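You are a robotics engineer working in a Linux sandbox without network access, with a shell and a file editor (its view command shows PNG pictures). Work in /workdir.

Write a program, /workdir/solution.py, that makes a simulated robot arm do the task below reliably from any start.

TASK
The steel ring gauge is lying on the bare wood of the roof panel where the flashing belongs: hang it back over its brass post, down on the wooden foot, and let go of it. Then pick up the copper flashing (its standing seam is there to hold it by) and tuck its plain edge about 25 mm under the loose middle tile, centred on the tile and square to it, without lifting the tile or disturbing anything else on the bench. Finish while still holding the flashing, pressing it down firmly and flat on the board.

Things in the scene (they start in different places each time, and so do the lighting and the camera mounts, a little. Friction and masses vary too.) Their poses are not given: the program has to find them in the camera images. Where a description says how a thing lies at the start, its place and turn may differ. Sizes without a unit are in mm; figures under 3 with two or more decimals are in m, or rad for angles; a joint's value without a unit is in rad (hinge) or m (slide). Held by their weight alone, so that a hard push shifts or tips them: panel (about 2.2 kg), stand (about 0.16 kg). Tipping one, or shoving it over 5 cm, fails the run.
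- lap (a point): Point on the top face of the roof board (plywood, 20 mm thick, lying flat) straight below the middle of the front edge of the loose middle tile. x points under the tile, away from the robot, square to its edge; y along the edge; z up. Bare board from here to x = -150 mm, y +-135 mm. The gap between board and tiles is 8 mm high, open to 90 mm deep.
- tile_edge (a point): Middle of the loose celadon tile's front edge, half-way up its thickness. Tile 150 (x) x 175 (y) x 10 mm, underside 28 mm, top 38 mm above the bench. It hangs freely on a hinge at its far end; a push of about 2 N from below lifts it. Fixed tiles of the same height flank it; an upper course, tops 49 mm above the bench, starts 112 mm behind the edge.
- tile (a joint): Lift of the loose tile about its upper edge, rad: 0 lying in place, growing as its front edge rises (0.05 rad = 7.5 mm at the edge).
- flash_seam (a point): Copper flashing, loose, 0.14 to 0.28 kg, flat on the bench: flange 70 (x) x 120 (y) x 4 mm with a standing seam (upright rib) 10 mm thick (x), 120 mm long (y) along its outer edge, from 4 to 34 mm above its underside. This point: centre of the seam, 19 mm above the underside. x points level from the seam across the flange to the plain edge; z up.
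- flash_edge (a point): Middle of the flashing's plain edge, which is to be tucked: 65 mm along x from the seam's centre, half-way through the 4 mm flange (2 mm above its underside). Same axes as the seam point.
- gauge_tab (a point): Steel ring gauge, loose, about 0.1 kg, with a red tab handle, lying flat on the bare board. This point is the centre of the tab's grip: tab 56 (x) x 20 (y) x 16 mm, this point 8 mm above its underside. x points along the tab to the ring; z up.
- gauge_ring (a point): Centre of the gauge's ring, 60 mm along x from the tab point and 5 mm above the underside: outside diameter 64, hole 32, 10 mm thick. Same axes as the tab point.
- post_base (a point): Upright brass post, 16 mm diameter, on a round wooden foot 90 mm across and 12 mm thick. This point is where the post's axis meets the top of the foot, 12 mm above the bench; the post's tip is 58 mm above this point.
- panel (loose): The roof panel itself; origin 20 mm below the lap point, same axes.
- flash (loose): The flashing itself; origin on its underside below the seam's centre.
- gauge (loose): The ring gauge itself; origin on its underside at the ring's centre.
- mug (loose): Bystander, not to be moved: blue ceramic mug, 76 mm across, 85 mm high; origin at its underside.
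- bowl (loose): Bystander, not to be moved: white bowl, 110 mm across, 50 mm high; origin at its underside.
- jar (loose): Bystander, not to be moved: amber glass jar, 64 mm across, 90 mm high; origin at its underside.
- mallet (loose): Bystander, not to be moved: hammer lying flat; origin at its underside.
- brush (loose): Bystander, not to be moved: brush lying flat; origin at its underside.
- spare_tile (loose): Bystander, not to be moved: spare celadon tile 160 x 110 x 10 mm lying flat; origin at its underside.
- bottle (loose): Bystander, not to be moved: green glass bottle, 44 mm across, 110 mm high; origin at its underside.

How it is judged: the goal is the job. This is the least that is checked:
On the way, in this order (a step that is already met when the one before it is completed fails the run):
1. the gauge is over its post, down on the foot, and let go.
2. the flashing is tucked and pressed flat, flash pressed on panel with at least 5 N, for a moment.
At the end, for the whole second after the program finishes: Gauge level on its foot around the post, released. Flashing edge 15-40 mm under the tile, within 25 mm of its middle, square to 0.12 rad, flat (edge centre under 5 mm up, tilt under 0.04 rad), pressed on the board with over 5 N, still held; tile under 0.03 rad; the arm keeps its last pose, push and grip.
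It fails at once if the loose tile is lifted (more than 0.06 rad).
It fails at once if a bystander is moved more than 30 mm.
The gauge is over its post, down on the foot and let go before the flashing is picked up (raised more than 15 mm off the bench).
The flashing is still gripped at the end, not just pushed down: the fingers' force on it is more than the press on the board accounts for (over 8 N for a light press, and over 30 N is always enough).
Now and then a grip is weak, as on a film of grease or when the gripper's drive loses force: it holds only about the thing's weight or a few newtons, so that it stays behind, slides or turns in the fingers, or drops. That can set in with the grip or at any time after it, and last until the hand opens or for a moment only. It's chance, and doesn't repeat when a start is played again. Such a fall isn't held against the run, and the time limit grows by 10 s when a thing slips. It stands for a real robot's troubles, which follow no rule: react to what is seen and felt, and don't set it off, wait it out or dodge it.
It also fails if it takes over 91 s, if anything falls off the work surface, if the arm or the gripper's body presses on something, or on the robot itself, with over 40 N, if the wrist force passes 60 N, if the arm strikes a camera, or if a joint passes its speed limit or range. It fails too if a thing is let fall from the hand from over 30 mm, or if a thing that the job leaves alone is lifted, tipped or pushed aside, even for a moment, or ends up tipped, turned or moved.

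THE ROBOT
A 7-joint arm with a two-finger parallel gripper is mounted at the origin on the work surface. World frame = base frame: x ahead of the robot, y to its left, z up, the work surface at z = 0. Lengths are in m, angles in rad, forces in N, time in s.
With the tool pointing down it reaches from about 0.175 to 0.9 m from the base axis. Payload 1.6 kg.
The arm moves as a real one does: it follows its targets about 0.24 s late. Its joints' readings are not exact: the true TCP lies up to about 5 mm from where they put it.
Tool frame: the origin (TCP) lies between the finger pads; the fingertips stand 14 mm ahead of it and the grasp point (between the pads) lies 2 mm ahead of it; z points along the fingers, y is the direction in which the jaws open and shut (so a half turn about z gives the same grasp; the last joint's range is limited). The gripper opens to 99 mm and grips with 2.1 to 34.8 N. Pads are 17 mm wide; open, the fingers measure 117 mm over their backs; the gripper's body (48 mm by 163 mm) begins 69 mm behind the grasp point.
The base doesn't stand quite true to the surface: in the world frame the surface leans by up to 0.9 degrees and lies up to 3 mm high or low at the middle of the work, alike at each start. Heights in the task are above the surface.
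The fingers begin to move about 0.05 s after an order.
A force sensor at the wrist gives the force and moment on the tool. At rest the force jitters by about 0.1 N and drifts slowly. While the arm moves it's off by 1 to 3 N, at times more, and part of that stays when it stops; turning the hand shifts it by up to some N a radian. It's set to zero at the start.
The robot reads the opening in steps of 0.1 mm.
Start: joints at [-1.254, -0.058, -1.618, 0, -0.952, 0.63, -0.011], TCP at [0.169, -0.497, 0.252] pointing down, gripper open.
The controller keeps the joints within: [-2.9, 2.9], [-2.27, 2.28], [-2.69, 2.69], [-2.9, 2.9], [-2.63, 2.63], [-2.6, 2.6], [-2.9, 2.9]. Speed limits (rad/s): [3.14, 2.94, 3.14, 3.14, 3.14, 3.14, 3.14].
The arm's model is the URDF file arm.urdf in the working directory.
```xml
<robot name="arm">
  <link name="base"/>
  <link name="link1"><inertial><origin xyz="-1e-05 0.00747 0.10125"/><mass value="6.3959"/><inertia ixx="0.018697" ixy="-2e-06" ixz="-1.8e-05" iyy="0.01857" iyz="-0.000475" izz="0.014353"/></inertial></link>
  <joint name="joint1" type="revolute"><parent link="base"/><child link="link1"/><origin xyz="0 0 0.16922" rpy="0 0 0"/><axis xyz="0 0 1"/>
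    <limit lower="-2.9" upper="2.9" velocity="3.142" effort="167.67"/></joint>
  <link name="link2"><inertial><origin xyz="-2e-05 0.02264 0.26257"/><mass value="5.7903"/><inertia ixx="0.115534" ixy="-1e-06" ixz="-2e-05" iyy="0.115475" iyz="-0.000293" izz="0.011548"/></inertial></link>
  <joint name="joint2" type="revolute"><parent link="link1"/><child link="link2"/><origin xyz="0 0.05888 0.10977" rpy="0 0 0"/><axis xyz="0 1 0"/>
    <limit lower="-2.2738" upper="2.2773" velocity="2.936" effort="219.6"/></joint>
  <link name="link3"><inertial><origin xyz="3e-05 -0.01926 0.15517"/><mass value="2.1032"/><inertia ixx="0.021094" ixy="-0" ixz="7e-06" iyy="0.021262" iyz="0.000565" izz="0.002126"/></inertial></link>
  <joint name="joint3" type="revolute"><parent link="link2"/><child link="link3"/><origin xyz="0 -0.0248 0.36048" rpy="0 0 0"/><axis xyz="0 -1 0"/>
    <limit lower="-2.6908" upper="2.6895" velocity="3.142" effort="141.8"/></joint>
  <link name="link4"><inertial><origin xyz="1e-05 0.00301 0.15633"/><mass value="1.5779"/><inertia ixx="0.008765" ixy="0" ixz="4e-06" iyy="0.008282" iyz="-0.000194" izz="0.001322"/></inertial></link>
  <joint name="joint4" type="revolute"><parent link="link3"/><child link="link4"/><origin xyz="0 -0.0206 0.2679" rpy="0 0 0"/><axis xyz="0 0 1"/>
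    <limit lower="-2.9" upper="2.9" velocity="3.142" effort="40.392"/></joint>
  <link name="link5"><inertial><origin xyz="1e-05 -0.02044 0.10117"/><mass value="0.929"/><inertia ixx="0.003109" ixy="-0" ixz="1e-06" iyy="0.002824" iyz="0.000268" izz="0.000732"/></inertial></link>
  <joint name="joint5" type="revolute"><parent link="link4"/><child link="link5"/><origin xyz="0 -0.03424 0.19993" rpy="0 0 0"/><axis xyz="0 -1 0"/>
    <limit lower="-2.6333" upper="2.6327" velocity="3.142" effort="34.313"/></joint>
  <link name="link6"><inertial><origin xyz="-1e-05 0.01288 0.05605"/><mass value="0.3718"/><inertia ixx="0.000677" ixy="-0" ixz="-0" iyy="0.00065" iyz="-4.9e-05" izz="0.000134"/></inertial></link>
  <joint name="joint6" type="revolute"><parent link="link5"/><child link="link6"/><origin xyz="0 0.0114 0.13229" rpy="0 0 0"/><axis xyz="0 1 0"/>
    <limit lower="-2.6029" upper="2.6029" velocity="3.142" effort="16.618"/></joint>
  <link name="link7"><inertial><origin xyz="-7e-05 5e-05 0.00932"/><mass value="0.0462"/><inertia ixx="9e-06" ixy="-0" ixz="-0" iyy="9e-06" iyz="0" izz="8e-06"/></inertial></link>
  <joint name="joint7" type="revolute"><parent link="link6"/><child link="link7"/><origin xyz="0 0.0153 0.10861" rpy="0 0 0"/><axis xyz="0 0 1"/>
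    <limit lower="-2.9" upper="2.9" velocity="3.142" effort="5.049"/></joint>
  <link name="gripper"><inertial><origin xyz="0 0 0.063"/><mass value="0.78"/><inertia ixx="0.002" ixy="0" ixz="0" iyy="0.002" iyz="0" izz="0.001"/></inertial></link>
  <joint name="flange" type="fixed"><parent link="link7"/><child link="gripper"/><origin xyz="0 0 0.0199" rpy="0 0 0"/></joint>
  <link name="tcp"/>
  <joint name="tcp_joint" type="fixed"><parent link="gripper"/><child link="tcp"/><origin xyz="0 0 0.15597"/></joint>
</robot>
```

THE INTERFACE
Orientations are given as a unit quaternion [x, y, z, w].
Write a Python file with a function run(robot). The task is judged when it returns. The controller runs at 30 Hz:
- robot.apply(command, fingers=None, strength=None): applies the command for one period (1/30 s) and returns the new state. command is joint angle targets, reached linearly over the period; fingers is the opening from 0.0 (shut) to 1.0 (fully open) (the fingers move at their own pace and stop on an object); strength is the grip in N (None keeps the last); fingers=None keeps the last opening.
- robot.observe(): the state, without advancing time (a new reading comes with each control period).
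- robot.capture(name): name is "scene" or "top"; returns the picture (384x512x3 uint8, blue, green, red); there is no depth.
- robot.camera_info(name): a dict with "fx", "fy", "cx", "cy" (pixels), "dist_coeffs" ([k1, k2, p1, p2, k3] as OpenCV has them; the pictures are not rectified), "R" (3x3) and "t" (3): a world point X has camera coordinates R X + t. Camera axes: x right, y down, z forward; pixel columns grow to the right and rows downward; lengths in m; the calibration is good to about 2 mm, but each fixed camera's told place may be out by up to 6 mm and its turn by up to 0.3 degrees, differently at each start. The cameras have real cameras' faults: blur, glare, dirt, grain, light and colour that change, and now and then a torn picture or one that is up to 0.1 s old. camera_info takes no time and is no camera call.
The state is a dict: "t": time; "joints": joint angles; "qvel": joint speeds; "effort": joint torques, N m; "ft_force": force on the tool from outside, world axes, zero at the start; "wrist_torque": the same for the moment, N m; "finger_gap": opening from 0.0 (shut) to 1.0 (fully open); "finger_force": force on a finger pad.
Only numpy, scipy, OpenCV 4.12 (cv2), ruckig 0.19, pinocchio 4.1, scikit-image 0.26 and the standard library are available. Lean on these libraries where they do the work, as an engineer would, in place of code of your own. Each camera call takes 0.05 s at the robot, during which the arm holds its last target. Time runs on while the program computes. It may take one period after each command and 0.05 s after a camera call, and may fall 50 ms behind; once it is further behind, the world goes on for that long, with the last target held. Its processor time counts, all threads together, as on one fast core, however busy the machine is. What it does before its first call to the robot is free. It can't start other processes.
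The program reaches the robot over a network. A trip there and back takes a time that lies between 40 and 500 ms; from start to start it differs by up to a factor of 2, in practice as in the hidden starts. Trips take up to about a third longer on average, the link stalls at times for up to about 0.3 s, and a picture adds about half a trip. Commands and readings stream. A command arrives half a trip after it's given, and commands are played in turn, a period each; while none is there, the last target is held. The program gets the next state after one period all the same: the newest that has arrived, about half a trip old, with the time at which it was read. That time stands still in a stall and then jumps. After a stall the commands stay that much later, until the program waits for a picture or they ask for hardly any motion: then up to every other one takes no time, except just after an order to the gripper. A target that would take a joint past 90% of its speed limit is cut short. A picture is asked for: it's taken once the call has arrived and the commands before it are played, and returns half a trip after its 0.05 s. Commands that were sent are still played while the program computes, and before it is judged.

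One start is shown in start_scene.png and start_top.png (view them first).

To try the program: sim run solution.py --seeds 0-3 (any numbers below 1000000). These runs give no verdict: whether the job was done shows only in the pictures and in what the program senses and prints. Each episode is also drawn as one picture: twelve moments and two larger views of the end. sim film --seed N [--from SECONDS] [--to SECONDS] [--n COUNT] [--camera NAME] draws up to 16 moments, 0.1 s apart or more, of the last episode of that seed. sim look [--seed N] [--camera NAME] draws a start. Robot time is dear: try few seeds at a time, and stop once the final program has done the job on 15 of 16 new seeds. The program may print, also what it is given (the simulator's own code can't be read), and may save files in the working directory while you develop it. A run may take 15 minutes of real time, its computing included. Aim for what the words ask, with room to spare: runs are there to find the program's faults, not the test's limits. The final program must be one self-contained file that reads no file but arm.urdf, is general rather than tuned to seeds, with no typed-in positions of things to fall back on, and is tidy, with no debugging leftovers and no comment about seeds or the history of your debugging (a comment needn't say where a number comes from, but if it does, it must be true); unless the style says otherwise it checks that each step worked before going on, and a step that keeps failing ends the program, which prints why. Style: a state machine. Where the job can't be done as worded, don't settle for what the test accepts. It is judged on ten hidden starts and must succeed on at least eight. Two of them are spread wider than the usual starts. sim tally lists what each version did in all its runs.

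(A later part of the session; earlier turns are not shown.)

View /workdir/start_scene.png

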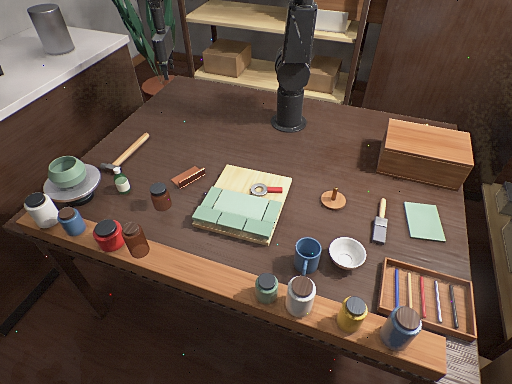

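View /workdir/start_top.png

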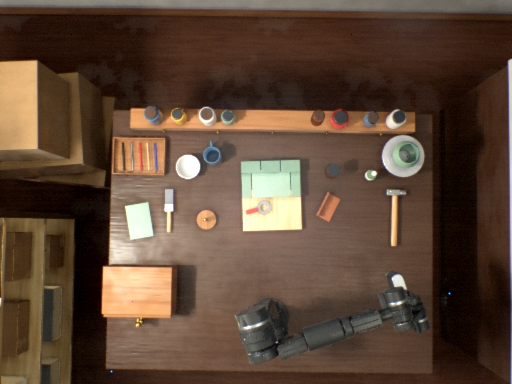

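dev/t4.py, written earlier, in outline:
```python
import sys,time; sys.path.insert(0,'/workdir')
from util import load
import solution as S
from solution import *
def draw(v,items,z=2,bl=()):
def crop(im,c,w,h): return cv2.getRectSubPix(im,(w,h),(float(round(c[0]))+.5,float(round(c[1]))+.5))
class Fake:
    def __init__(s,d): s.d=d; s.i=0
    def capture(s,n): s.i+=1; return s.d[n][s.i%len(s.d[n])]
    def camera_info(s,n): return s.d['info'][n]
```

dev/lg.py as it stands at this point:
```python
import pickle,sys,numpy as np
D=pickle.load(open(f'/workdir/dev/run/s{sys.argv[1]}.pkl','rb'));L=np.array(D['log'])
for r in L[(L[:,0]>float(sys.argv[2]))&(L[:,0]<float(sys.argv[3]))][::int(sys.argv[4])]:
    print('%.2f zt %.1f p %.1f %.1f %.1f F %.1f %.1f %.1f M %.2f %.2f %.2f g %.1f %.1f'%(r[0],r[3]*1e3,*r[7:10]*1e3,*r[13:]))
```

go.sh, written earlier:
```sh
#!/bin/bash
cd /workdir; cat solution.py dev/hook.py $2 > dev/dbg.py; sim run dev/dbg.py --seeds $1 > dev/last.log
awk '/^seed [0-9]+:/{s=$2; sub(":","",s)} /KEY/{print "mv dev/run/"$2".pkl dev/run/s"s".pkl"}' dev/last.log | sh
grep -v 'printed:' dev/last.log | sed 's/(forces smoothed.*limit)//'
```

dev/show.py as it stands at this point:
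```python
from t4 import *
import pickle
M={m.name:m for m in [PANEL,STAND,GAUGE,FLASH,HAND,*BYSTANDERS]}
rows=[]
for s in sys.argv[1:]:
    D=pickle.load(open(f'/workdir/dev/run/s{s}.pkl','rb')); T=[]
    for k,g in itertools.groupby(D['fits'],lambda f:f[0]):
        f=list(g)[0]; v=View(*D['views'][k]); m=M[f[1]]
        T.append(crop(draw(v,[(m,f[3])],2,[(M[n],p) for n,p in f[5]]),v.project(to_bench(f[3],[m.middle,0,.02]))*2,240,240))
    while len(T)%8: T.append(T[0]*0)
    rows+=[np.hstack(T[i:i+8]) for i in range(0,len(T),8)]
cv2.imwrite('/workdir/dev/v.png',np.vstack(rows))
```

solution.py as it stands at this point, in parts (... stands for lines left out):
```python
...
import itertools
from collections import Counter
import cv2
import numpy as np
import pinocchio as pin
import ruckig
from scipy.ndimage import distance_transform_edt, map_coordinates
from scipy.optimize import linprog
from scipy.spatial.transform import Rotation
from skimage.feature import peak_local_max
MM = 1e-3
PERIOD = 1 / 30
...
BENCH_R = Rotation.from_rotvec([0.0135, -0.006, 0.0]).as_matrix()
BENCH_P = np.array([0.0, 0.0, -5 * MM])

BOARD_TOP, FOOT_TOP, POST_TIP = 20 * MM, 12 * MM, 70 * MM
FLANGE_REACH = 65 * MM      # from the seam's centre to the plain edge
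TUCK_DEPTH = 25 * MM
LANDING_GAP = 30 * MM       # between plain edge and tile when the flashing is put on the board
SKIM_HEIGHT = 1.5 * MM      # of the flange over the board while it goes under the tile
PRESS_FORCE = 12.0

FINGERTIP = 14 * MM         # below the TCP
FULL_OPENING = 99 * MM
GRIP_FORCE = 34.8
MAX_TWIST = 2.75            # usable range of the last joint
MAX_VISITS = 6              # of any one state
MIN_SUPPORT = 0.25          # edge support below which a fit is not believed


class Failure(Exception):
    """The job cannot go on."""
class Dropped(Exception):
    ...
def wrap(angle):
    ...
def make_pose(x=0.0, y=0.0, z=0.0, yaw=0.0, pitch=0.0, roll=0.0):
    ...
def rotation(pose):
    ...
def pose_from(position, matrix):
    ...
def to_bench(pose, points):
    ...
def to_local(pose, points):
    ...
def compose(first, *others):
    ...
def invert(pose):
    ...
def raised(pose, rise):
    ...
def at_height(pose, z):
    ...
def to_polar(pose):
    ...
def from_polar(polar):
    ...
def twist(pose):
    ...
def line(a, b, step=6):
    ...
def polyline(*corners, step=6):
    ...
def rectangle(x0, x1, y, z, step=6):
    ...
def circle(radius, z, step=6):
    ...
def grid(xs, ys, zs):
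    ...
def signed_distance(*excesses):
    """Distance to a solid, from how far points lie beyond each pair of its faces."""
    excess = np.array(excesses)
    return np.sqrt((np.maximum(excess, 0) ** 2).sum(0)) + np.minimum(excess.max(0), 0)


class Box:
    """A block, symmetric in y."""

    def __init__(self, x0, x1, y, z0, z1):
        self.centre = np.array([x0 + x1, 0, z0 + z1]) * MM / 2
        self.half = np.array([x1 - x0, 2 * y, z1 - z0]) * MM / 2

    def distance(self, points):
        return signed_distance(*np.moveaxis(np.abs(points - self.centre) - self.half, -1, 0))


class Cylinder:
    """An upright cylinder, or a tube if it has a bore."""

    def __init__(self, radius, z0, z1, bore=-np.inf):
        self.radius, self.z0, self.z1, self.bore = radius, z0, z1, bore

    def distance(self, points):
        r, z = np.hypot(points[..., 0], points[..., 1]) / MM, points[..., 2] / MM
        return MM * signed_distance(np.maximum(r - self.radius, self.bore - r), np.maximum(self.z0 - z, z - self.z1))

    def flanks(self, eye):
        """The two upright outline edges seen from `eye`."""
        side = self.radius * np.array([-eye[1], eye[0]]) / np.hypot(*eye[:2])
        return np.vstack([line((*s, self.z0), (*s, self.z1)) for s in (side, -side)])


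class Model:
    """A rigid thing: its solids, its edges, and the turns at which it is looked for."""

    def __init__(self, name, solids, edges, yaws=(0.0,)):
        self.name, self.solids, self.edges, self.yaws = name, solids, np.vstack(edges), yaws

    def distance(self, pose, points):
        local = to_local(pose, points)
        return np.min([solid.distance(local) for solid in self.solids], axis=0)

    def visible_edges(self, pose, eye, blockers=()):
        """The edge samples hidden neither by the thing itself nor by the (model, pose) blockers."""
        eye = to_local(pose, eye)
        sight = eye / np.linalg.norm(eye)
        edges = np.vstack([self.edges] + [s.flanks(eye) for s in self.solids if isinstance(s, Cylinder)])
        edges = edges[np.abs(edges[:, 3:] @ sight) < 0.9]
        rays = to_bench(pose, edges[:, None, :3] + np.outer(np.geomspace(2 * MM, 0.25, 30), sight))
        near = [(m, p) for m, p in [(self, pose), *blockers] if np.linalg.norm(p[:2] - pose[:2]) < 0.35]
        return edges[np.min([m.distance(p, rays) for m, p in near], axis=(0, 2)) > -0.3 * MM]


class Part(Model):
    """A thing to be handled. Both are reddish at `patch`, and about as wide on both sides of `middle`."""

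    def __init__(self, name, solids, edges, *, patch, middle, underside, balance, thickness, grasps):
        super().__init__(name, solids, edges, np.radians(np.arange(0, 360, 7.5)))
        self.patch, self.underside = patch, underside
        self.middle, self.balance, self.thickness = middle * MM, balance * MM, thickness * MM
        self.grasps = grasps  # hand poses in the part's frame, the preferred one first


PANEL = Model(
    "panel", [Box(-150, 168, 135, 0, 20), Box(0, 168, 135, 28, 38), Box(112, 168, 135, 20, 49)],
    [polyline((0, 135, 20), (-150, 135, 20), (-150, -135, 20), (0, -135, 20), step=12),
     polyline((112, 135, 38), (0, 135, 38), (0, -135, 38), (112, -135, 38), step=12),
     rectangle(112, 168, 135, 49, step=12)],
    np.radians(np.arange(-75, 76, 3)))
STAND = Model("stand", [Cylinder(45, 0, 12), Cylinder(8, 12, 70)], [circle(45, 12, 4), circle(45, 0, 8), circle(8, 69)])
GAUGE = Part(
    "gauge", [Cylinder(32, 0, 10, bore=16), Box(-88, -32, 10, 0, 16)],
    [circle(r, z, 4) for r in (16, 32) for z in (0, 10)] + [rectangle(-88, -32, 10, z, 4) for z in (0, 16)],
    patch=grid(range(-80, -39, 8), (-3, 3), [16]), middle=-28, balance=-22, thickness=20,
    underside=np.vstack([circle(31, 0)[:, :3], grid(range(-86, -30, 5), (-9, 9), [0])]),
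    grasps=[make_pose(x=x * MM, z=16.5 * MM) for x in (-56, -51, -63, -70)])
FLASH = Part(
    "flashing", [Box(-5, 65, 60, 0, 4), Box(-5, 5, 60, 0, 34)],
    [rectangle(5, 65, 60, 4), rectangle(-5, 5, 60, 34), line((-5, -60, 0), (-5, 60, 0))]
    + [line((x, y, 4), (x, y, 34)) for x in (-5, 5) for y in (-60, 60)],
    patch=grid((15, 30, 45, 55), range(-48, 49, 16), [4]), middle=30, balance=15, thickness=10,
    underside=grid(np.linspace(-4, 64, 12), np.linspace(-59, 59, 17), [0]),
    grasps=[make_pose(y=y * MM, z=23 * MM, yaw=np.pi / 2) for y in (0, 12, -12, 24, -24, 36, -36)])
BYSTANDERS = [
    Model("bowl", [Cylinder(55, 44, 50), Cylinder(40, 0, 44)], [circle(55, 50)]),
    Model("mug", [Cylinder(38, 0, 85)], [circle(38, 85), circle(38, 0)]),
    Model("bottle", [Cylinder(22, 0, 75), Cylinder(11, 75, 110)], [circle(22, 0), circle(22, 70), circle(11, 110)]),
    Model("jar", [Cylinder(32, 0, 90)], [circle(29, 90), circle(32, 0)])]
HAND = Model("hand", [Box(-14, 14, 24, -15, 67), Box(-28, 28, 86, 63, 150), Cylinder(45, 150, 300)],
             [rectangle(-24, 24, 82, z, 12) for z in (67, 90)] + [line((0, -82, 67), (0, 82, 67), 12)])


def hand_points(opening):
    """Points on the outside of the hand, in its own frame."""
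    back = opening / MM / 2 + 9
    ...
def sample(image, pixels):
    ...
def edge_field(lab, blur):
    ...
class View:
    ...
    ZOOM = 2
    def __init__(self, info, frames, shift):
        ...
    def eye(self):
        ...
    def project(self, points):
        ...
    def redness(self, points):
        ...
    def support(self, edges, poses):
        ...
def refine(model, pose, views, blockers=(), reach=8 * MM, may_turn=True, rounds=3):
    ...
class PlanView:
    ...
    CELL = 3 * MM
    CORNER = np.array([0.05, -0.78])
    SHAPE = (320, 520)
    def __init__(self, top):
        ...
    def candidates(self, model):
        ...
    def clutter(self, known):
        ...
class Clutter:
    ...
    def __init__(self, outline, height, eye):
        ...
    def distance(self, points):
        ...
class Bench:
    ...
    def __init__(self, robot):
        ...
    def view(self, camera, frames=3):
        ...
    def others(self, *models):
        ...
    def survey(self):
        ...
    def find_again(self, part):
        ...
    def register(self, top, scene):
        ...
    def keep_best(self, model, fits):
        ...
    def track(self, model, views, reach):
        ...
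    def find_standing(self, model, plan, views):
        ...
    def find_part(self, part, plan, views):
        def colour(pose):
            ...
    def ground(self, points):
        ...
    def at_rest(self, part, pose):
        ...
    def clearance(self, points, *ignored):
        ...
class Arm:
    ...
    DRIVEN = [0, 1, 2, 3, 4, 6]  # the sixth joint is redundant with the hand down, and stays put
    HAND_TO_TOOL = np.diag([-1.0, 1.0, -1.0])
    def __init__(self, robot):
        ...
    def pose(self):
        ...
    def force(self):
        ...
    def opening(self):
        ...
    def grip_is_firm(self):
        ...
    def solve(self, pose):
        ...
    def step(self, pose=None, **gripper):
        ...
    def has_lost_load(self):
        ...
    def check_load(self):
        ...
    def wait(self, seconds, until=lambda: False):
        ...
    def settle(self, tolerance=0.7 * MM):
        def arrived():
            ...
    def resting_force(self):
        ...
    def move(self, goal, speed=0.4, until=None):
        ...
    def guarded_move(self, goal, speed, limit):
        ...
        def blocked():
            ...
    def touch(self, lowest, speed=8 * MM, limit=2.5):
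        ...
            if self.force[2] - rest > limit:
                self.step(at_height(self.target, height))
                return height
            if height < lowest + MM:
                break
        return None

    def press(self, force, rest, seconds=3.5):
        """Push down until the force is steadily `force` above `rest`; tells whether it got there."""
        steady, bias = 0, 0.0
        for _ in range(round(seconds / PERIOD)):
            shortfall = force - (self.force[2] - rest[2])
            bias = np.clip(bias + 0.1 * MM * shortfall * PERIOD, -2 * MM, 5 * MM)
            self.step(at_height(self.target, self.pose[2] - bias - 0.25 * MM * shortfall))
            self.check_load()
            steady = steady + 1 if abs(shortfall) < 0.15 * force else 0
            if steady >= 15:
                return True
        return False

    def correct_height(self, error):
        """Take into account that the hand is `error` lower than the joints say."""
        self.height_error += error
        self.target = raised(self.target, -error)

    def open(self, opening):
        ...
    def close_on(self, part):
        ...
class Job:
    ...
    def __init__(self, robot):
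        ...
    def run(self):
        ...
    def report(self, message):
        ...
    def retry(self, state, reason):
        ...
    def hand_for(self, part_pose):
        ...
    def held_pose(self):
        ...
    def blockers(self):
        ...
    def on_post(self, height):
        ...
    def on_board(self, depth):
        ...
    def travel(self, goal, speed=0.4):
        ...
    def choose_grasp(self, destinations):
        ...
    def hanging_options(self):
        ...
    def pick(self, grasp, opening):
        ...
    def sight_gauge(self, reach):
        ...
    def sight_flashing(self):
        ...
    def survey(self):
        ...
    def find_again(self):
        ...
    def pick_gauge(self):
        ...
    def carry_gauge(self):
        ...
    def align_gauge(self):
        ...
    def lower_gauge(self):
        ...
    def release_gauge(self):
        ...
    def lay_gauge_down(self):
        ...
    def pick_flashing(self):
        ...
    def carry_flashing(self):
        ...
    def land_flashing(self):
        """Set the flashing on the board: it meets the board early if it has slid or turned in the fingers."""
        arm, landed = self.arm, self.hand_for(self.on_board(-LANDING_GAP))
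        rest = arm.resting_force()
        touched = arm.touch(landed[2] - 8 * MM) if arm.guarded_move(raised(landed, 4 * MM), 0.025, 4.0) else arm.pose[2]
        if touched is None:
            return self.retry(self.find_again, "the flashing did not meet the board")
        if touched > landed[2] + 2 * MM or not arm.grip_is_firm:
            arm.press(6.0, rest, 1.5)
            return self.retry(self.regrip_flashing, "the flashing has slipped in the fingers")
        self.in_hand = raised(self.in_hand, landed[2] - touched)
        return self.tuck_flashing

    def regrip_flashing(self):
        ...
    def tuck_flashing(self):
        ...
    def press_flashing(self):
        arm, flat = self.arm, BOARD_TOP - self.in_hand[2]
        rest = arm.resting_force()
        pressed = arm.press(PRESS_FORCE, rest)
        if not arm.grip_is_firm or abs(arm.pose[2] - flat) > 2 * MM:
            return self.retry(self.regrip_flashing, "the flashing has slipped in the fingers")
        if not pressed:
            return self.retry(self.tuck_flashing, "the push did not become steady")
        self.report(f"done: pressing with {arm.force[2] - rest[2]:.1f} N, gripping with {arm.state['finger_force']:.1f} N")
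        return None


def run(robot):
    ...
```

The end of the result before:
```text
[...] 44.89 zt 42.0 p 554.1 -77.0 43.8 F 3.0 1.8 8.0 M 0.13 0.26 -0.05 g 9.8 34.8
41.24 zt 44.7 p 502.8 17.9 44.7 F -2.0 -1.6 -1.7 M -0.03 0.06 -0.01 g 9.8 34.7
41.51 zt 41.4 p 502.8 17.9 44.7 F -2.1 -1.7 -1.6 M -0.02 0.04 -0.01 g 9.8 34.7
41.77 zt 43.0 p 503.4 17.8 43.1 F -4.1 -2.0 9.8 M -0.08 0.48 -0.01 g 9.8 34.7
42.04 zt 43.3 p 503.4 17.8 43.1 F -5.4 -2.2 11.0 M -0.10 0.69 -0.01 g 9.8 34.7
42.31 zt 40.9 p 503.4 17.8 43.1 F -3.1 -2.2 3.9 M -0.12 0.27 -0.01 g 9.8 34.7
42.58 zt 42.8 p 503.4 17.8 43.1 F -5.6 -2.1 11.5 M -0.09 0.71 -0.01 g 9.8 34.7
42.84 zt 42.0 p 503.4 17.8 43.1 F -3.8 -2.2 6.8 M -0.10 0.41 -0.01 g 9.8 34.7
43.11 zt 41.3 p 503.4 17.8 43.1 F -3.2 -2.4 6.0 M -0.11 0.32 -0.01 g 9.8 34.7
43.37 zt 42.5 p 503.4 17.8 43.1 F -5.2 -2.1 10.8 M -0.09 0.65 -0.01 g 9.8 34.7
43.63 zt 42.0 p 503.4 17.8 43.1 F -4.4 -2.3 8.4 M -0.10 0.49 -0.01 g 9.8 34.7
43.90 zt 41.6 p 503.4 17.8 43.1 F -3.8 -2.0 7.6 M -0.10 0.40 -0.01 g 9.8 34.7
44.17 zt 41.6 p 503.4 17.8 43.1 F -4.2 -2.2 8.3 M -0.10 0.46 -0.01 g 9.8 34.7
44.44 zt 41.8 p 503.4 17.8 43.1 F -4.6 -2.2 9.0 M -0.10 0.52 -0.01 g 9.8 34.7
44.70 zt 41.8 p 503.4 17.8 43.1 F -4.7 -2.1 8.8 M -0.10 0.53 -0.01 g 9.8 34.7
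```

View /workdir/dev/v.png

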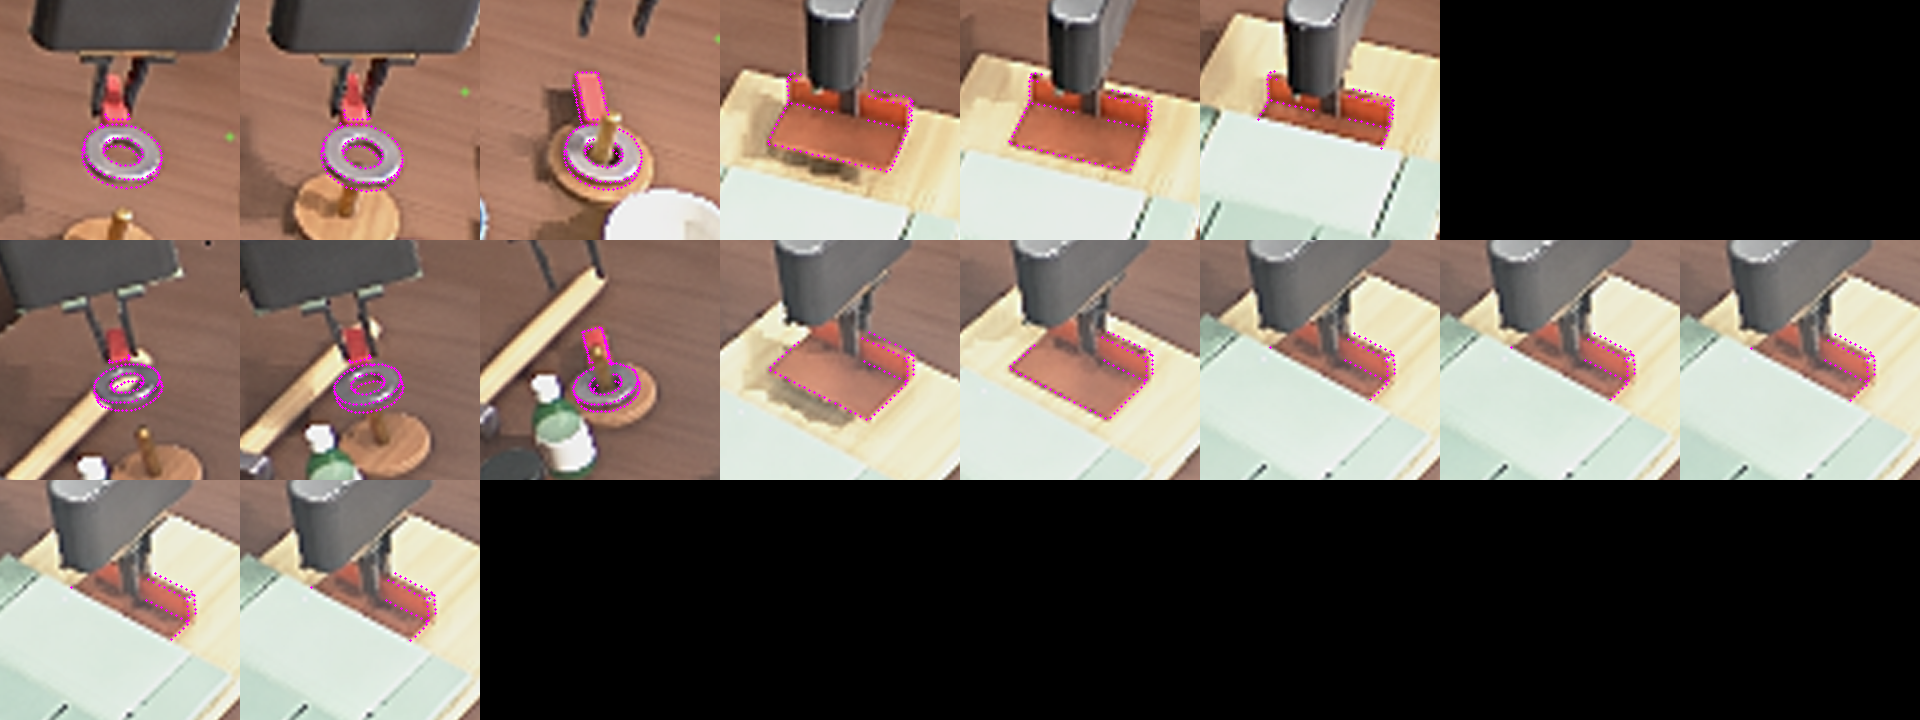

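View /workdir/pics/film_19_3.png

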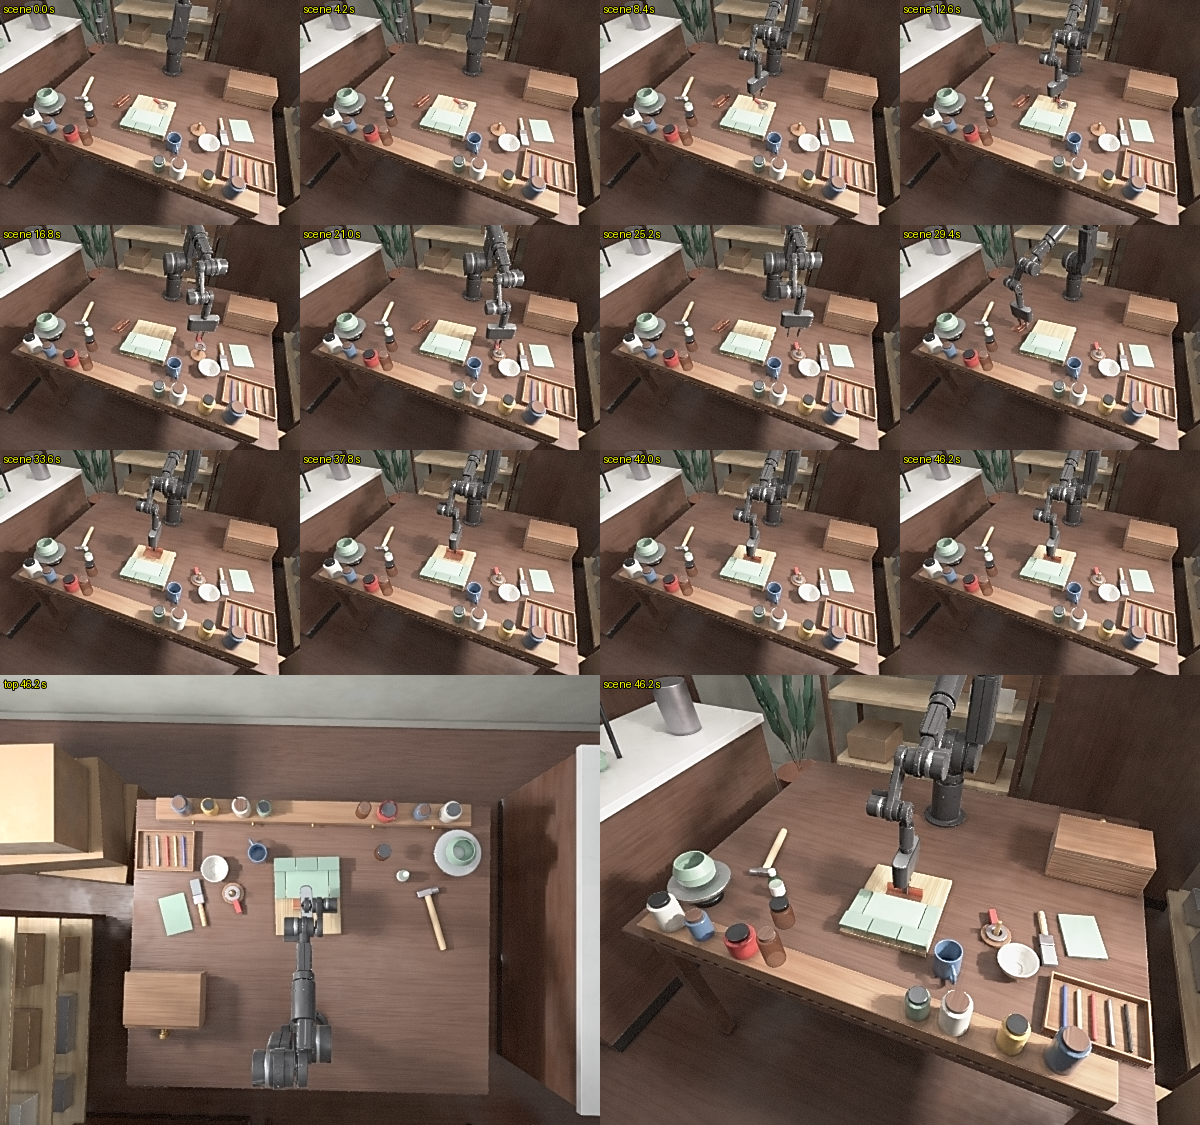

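```bash
cd /workdir; cat > dev/ed.py <<'E'
def edit(*pairs):
    s=open('/workdir/solution.py').read()
    for p in pairs:
        if len(p)==2:
            assert s.count(p[0])==1,(s.count(p[0]),p[0]); s=s.replace(*p)
        else:
            assert s.count(p[0])==1,p[0]; i=s.index(p[0]); j=s.index(p[1],i); s=s[:i]+p[2]+s[j:]
    open('/workdir/solution.py','w').write(s)
E
cd dev; python3 - <<'E'
from ed import edit
edit(('    def press(self','    def correct_height','''    def press(self, force, rest, surface, seconds=3.5):
        """Push down from the height `surface` until the force is steadily `force`; tells whether it is."""
        steady, depth = 0, force / STIFFNESS
        for _ in range(round(seconds / PERIOD)):
            shortfall = force - (self.force[2] - rest[2])
            depth += shortfall / STIFFNESS * PERIOD
            self.step(at_height(self.target, surface - depth))
            self.check_load()
            steady = steady + 1 if abs(shortfall) < 0.2 * force else 0
            if steady >= 20:
                return True
        return False

'''),
('PRESS_FORCE = 12.0','PRESS_FORCE = 13.0'),
('MAX_TWIST = 2.75 ','STIFFNESS = 5.5 / MM        # of the arm when it pushes down, roughly\nMAX_TWIST = 2.75 '),
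('arm.press(6.0, rest, 1.5)','arm.press(6.0, rest, touched, 1.5)'),
('arm.press(PRESS_FORCE, rest)','arm.press(PRESS_FORCE, rest, flat)'),
('Box(-14, 14, 24, -15, 67), ',''))
E
cat > t5.py <<'E'
from t4 import *
import pickle
M={m.name:m for m in [PANEL,STAND,GAUGE,FLASH,HAND,*BYSTANDERS]}
for s in sys.argv[1:]:
    D=pickle.load(open(f'/workdir/dev/run/s{s}.pkl','rb'))
    for k,g in itertools.groupby(D['fits'],lambda f:f[0]):
        g=list(g); f=g[0]
        if len(g)<2 or f[1]!='gauge': continue
        v=View(*D['views'][k]); bl=[(M[n],p) for n,p in f[5]]; pv=make_pose(x=-.056,z=.009)
        r=[refine(GAUGE,compose(f[2],pv,make_pose(pitch=d),invert(pv)),[v],bl,.018,False)[1] for d in np.arange(-.3,.31,.05)]
        print(s,np.round(r,2),round(np.argmax(r)*.05-.3,2))
E
./go.sh 5-10; python3 t5.py 3 4 5 6 7 8 9 10
```

```text
seed 5: ran (48.23 s, 2.48 s of it while the program computed)
  peaks : {'wrist_N': 17.01, 'joint_speed': 0.29}
    KEY 38670022 height_error 0.2
    0.0 survey | 0.0 pick_gauge | 12.9 carry_gauge | 16.2 align_gauge | 19.4 lower_gauge | 23.9 release_gauge | 25.5 the gauge lies on the foot, 4.1 mm off the post's axis | 25.5 pick_flashing | 32.9 carry_flashing | 35.3 land_flashing | 38.9 tuck_flashing | 42.9 tuck_flashing | 43.0 the edge is 23.5 mm under the tile, -0.1 mm off centre | 43.0 press_flashing | 46.8 done: pressing with 13.5 N, gripping with 34.8 N
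    g(-1.5,-4.0)0.40/0.33 g(1.5,2.5)0.37/0.29 g(1.2,-3.9)0.47 f(-2.5,-1.9)0.51 f(1.0,1.0)0.56 f(-1.1,0.0)0.54 
seed 6: ran (49.15 s, 2.62 s of it while the program computed)
  peaks : {'wrist_N': 17.21, 'joint_speed': 0.57}
    KEY 54383392 height_error 0.2
    0.0 survey | 0.0 pick_gauge | 13.4 ! the grip is weak | 14.0 carry_gauge | 16.8 align_gauge | 19.9 lower_gauge | 24.6 release_gauge | 26.2 the gauge lies on the foot, 2.4 mm off the post's axis | 26.2 pick_flashing | 33.2 carry_flashing | 36.3 land_flashing | 39.7 tuck_flashing | 43.9 tuck_flashing | 44.0 the edge is 22.1 mm under the tile, 0.4 mm off centre | 44.0 press_flashing | 47.7 done: pressing with 13.3 N, gripping with 34.7 N
    g(-2.9,0.6)0.43/0.40 g(0.4,-1.0)0.47/0.42 g(1.4,1.9)0.53 f(3.1,-6.0)0.39 f(-1.9,-0.6)0.47 f(-2.5,0.6)0.40 
seed 7: ran (46.47 s, 2.56 s of it while the program computed)
  peaks : {'wrist_N': 18.72, 'joint_speed': 0.57}
    KEY 24034727 height_error 0.3
    0.0 survey | 0.0 pick_gauge | 12.3 carry_gauge | 15.6 align_gauge | 18.4 lower_gauge | 22.8 release_gauge | 24.3 the gauge lies on the foot, 1.0 mm off the post's axis | 24.3 pick_flashing | 31.4 carry_flashing | 34.7 land_flashing | 37.9 tuck_flashing | 41.7 tuck_flashing | 41.8 the edge is 22.9 mm under the tile, -1.3 mm off centre | 41.8 press_flashing | 45.0 done: pressing with 13.2 N, gripping with 34.8 N
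    g(0.4,2.5)0.39/0.34 g(1.5,0.4)0.40/0.31 g(0.0,-1.0)0.50 f(-1.5,1.5)0.42 f(-0.4,0.0)0.48 f(-1.9,-1.0)0.42 
seed 8: ran (47.42 s, 2.58 s of it while the program computed)
  peaks : {'wrist_N': 18.44, 'joint_speed': 0.56}
    KEY 82463121 height_error 0.2
    0.0 survey | 0.0 pick_gauge | 12.6 carry_gauge | 15.5 align_gauge | 18.4 lower_gauge | 22.9 release_gauge | 24.4 the gauge lies on the foot, 1.7 mm off the post's axis | 24.4 pick_flashing | 31.9 carry_flashing | 35.3 land_flashing | 38.5 tuck_flashing | 42.3 tuck_flashing | 42.4 the edge is 23.0 mm under the tile, -0.3 mm off centre | 42.4 press_flashing | 46.0 done: pressing with 13.4 N, gripping with 34.8 N
    g(2.1,2.1)0.42/0.38 g(0.0,1.5)0.41/0.35 g(1.6,0.6)0.48 f(5.4,1.4)0.55 f(-0.4,-0.4)0.59 f(-1.5,-0.6)0.53 
seed 9: ran (47.65 s, 2.41 s of it while the program computed)
  peaks : {'wrist_N': 17.68, 'joint_speed': 0.55}
    KEY 48227257 height_error 0.4
    0.0 survey | 0.0 pick_gauge | 11.7 carry_gauge | 15.0 align_gauge | 17.9 lower_gauge | 22.4 release_gauge | 24.0 the gauge lies on the foot, 0.6 mm off the post's axis | 24.0 pick_flashing | 31.5 carry_flashing | 34.1 land_flashing | 37.5 tuck_flashing | 41.4 tuck_flashing | 42.7 tuck_flashing | 42.8 the edge is 24.9 mm under the tile, -0.7 mm off centre | 42.8 press_flashing | 46.2 done: pressing with 13.2 N, gripping with 34.8 N
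    g(-3.3,0.6)0.48/0.43 g(1.5,0.0)0.46/0.40 g(-0.4,-0.4)0.56 f(4.4,9.4)0.57 f(0.4,-0.6)0.60 f(-2.5,-0.6)0.55 f(0.4,-0.6)0.54 
seed 10: ran (50.3 s, 2.57 s of it while the program computed)
  peaks : {'wrist_N': 26.92, 'joint_speed': 0.57}
    KEY 78576227 height_error 0.4
    0.0 survey | 0.0 pick_gauge | 12.2 carry_gauge | 15.7 align_gauge | 18.7 lower_gauge | 23.2 release_gauge | 24.8 the gauge lies on the foot, 1.5 mm off the post's axis | 24.8 pick_flashing | 32.2 carry_flashing | 35.8 land_flashing | 39.6 ! the flashing has slipped in the fingers | 39.6 regrip_flashing | 41.2 tuck_flashing | 45.4 tuck_flashing | 45.5 the edge is 23.1 mm under the tile, 0.3 mm off centre | 45.5 press_flashing | 48.9 done: pressing with 13.1 N, gripping with 34.8 N
    g(4.0,6.1)0.41/0.36 g(0.6,-0.4)0.41/0.37 g(1.4,-0.4)0.52 f(10.4,12.1)0.44 f(-5.6,-1.0)0.49 f(-1.5,0.6)0.41 
seed 5 drawn, picture: /workdir/pics/film_25_5.png
seed 6 drawn, picture: /workdir/pics/film_25_6.png
seed 7 drawn, picture: /workdir/pics/film_25_7.png
seed 8 drawn, picture: /workdir/pics/film_25_8.png
seed 9 drawn, picture: /workdir/pics/film_25_9.png
seed 10 drawn, picture: /workdir/pics/film_25_10.png
6 run
3 [0.38 0.42 0.43 0.46 0.49 0.51 0.52 0.51 0.49 0.46 0.45 0.43 0.43] 0.0
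3 [0.4  0.44 0.46 0.48 0.53 0.54 0.54 0.53 0.51 0.49 0.47 0.46 0.46] -0.05
4 [0.33 0.34 0.37 0.38 0.4  0.41 0.43 0.44 0.44 0.43 0.42 0.4  0.39] 0.05
4 [0.32 0.33 0.36 0.39 0.41 0.43 0.44 0.45 0.44 0.43 0.42 0.41 0.39] 0.05
5 [0.3  0.28 0.32 0.34 0.37 0.39 0.4  0.4  0.37 0.36 0.35 0.33 0.32] 0.0
5 [0.22 0.27 0.31 0.34 0.34 0.36 0.37 0.37 0.35 0.33 0.33 0.31 0.29] 0.05
6 [0.3  0.33 0.34 0.37 0.42 0.43 0.43 0.43 0.42 0.42 0.41 0.4  0.41] 0.0
6 [0.31 0.34 0.35 0.38 0.44 0.47 0.47 0.47 0.46 0.44 0.43 0.42 0.42] 0.0
7 [0.32 0.24 0.29 0.33 0.34 0.38 0.39 0.39 0.37 0.35 0.35 0.34 0.34] 0.0
7 [0.2  0.24 0.3  0.33 0.36 0.38 0.4  0.4  0.37 0.35 0.33 0.31 0.3 ] 0.0
8 [0.21 0.29 0.31 0.33 0.37 0.4  0.42 0.42 0.42 0.42 0.41 0.38 0.36] 0.1
8 [0.25 0.29 0.34 0.38 0.41 0.42 0.41 0.41 0.41 0.4  0.38 0.37 0.35] -0.05
9 [0.26 0.32 0.39 0.42 0.45 0.46 0.48 0.48 0.46 0.45 0.44 0.43 0.41] 0.0
9 [0.25 0.32 0.37 0.4  0.42 0.45 0.46 0.45 0.45 0.45 0.45 0.45 0.43] 0.0
10 [0.22 0.28 0.32 0.35 0.37 0.4  0.41 0.41 0.4  0.38 0.37 0.36 0.34] 0.05
10 [0.24 0.27 0.33 0.36 0.38 0.4  0.41 0.41 0.41 0.4  0.39 0.37 0.36] 0.05
```

```bash
cd /workdir/dev; python3 show.py 5 6 7 8 9 10; python3 lg.py 6 11.4 14 5; echo; python3 lg.py 10 29.5 41.5 6
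```

View /workdir/dev/v.png

```text
11.43 zt 32.2 p 486.8 118.1 35.2 F -4.0 -5.1 0.4 M -0.15 0.12 0.22 g 60.0 0.0
11.60 zt 34.2 p 486.8 118.1 34.2 F -6.0 -5.6 9.5 M -0.25 0.52 0.22 g 60.0 4.7
11.77 zt 36.2 p 486.8 118.1 33.9 F -8.3 -6.4 17.3 M -0.39 0.94 0.22 g 60.0 8.6
11.93 zt 36.5 p 486.8 118.1 34.0 F -5.4 -6.0 6.4 M -0.29 0.41 0.22 g 60.0 3.0
12.10 zt 36.5 p 486.2 118.0 34.4 F -3.9 -5.1 0.1 M -0.15 0.12 0.23 g 60.0 0.0
12.22 zt 36.5 p 486.4 118.0 35.4 F -3.7 -5.1 0.2 M -0.15 0.12 0.23 g 60.0 0.0
12.43 zt 36.5 p 486.7 118.1 36.2 F -3.7 -5.4 0.4 M -0.16 0.12 0.23 g 60.0 0.0
12.60 zt 36.5 p 486.7 118.1 36.4 F -3.7 -5.4 0.4 M -0.16 0.12 0.23 g 59.7 0.0
12.76 zt 36.5 p 486.7 118.1 36.4 F -3.6 -5.4 0.4 M -0.17 0.11 0.23 g 26.5 0.0
12.93 zt 36.5 p 486.8 118.1 36.5 F -3.7 -5.4 -0.3 M -0.16 0.12 0.23 g 19.7 34.5
13.08 zt 36.5 p 486.7 118.1 36.5 F -3.5 -5.5 -0.6 M -0.17 0.10 0.24 g 20.0 6.2
13.27 zt 36.5 p 486.8 118.1 36.5 F -3.8 -5.2 0.1 M -0.16 0.11 0.23 g 30.8 0.0
13.43 zt 36.5 p 486.8 118.2 36.5 F -3.8 -5.4 0.2 M -0.16 0.11 0.23 g 58.4 0.0
13.60 zt 36.5 p 486.8 118.2 36.5 F -3.5 -5.4 0.0 M -0.17 0.11 0.23 g 60.0 0.0
13.76 zt 36.5 p 486.8 118.2 36.5 F -3.8 -5.4 -0.1 M -0.17 0.11 0.23 g 35.2 0.0
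13.93 zt 36.5 p 486.8 118.2 36.5 F -3.8 -5.4 0.2 M -0.16 0.14 0.23 g 19.7 34.8

29.53 zt 63.0 p 610.0 -335.2 65.4 F 0.2 -0.7 -0.4 M 0.00 0.00 -0.02 g 50.0 0.0
29.73 zt 63.0 p 610.7 -335.7 64.5 F -0.3 -0.9 -0.2 M 0.01 -0.00 -0.04 g 50.0 0.0
29.92 zt 60.1 p 610.6 -335.4 63.6 F -0.6 -0.7 -0.2 M 0.01 -0.01 -0.03 g 50.0 0.0
30.13 zt 54.1 p 610.7 -335.3 62.7 F -0.0 -0.7 -0.0 M 0.02 -0.01 -0.04 g 50.0 0.0
30.33 zt 48.1 p 610.6 -335.1 58.4 F 0.1 -1.0 -0.4 M 0.01 0.00 -0.02 g 50.0 0.0
30.53 zt 42.1 p 610.4 -335.0 52.6 F 0.3 -0.2 -0.3 M 0.01 -0.00 -0.02 g 50.0 0.0
30.73 zt 36.1 p 610.5 -335.1 47.0 F -0.7 -0.7 0.6 M 0.01 -0.02 -0.03 g 50.0 0.0
30.93 zt 30.1 p 610.5 -335.1 40.9 F -0.4 -0.7 -0.1 M 0.01 -0.01 -0.02 g 50.0 0.0
31.13 zt 24.2 p 610.5 -335.1 34.9 F 0.0 0.3 -0.1 M 0.01 -0.01 -0.02 g 50.0 0.0
31.33 zt 23.0 p 610.5 -335.1 28.9 F -0.2 -0.5 0.5 M 0.01 -0.01 -0.03 g 50.0 0.0
31.52 zt 23.0 p 610.3 -335.0 24.3 F -0.7 -1.4 -0.3 M 0.01 0.01 -0.03 g 50.0 0.0
31.73 zt 23.0 p 610.6 -335.1 23.4 F -0.5 -0.6 -0.1 M 0.00 -0.01 -0.02 g 50.0 0.0
31.89 zt 23.0 p 610.6 -335.1 23.3 F -0.3 -0.5 -0.1 M 0.01 -0.00 -0.02 g 39.1 0.0
32.12 zt 23.0 p 610.6 -335.0 23.2 F -0.6 -0.6 0.6 M 0.02 0.07 -0.02 g 9.8 34.8
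32.33 zt 24.0 p 610.6 -335.0 23.2 F -0.4 -0.6 1.1 M 0.03 0.09 -0.02 g 9.8 34.8
32.52 zt 46.2 p 610.6 -335.0 23.2 F -0.8 -0.6 1.5 M 0.03 0.09 -0.03 g 9.8 34.8
32.68 zt 83.9 p 609.1 -334.1 24.4 F -0.1 -0.5 -2.4 M 0.03 -0.02 -0.02 g 9.8 16.1
32.93 zt 97.9 p 611.8 -334.9 54.4 F 0.9 -2.0 -1.1 M 0.01 -0.03 -0.02 g 9.8 34.8
33.13 zt 98.0 p 610.8 -334.4 75.4 F -1.9 -0.3 -2.1 M 0.05 0.01 -0.03 g 9.8 34.8
33.33 zt 98.0 p 611.5 -335.4 93.3 F -0.7 0.0 -1.4 M 0.02 -0.03 -0.03 g 9.8 34.8
33.53 zt 98.0 p 608.6 -331.2 96.3 F -0.0 -1.1 -2.0 M -0.02 -0.01 -0.04 g 9.8 34.8
33.73 zt 98.0 p 599.8 -308.3 96.3 F -0.5 -1.2 -1.2 M -0.01 -0.03 -0.05 g 9.8 34.8
33.93 zt 98.0 p 581.4 -265.4 97.3 F 1.1 -0.9 -2.4 M 0.04 -0.00 -0.06 g 9.8 34.8
34.13 zt 98.0 p 555.2 -215.4 98.5 F 1.0 -3.3 0.1 M 0.05 0.02 -0.06 g 9.8 34.8
34.33 zt 98.0 p 523.6 -167.5 98.9 F -0.1 -1.7 -1.0 M 0.07 0.04 -0.06 g 9.8 34.8
34.53 zt 98.0 p 490.2 -126.1 99.3 F 2.6 -2.4 -1.6 M 0.07 0.10 -0.05 g 9.8 34.8
34.73 zt 98.0 p 465.3 -99.6 99.6 F 2.9 -1.3 -1.9 M 0.07 0.12 -0.05 g 9.8 34.8
34.93 zt 98.0 p 454.3 -89.0 99.1 F 1.6 -0.7 -1.0 M 0.04 0.11 -0.04 g 9.8 34.8
35.12 zt 90.5 p 451.8 -86.6 98.1 F 2.0 -2.2 -2.1 M 0.03 0.09 -0.03 g 9.8 34.8
35.33 zt 70.9 p 450.9 -85.9 96.8 F 2.2 -1.5 -1.4 M 0.04 0.09 -0.03 g 9.8 34.8
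35.53 zt 68.0 p 451.3 -85.8 85.1 F 1.8 -0.6 -1.4 M 0.03 0.08 -0.03 g 9.8 34.8
35.73 zt 68.0 p 449.8 -85.5 71.1 F 2.3 -1.4 -2.1 M 0.02 0.09 -0.04 g 9.8 34.8
36.69 zt 68.0 p 450.9 -85.5 68.0 F 2.2 -1.5 -1.3 M 0.05 0.09 -0.03 g 9.8 34.8
36.90 zt 67.7 p 450.9 -85.5 68.0 F 2.1 -1.6 -1.2 M 0.04 0.09 -0.02 g 9.8 34.8
37.10 zt 62.9 p 450.9 -85.5 68.0 F 2.2 -1.6 -1.1 M 0.04 0.09 -0.03 g 9.8 34.8
37.30 zt 57.9 p 450.2 -86.2 66.1 F 1.8 -1.1 -1.0 M 0.04 0.08 -0.03 g 9.8 34.8
37.50 zt 52.9 p 447.8 -89.0 61.6 F 2.7 -1.8 -1.6 M 0.02 0.08 -0.02 g 9.8 34.8
37.68 zt 48.0 p 445.6 -91.7 57.2 F 2.9 -1.6 -2.4 M 0.01 0.07 -0.03 g 9.8 34.8
37.90 zt 47.0 p 443.0 -94.8 51.9 F 2.7 -1.0 -2.2 M 0.02 0.09 -0.05 g 9.8 34.8
38.10 zt 47.0 p 441.1 -96.8 48.3 F 1.5 -0.5 5.7 M 0.07 0.19 -0.02 g 9.8 34.8
38.30 zt 47.3 p 441.5 -97.4 48.3 F 0.7 0.8 8.0 M 0.24 0.36 -0.02 g 9.8 34.8
38.48 zt 47.4 p 441.5 -97.4 48.3 F 0.8 0.3 7.7 M 0.22 0.35 -0.01 g 9.8 34.8
38.70 zt 47.5 p 441.5 -97.4 48.3 F 0.5 0.4 7.8 M 0.22 0.36 -0.00 g 9.8 34.8
38.89 zt 47.6 p 441.5 -97.4 48.3 F 0.8 -0.2 7.1 M 0.09 0.31 -0.00 g 9.8 34.8
39.10 zt 47.7 p 441.5 -97.4 48.3 F 0.9 -0.4 6.7 M 0.10 0.31 -0.00 g 9.8 34.8
39.30 zt 47.7 p 441.5 -97.4 48.3 F 0.9 -0.3 6.2 M 0.09 0.32 -0.00 g 9.8 34.8
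39.50 zt 47.8 p 441.5 -97.4 48.3 F 1.1 -0.5 5.6 M 0.02 0.26 -0.01 g 9.8 34.8
39.70 zt 48.3 p 441.5 -97.4 48.3 F 1.3 -0.5 5.2 M 0.02 0.25 -0.02 g 9.8 34.8
39.90 zt 48.3 p 441.5 -97.4 48.2 F 2.2 -1.7 -0.3 M -0.00 0.02 -0.03 g 15.6 0.0
40.08 zt 47.3 p 441.0 -97.1 48.0 F 2.1 -1.4 -0.3 M 0.01 0.04 -0.03 g 29.7 0.0
40.30 zt 43.0 p 440.9 -96.8 48.0 F 2.6 -1.5 -0.0 M 0.01 0.05 -0.04 g 30.0 0.0
40.49 zt 43.0 p 441.5 -96.9 46.0 F 2.7 -1.6 -0.0 M 0.02 0.03 -0.03 g 30.0 0.0
40.69 zt 43.0 p 440.9 -96.7 43.3 F 2.3 -1.3 0.5 M 0.04 0.06 -0.03 g 30.0 0.0
40.90 zt 43.0 p 441.2 -96.8 43.2 F 2.1 -1.5 0.5 M 0.03 0.06 -0.03 g 24.2 0.0
41.10 zt 43.0 p 441.3 -96.8 43.2 F 2.2 -1.6 0.9 M 0.04 0.09 -0.03 g 9.8 34.8
41.30 zt 43.8 p 441.3 -96.8 43.2 F 1.9 -1.0 2.1 M 0.10 0.13 -0.03 g 9.8 34.8
```

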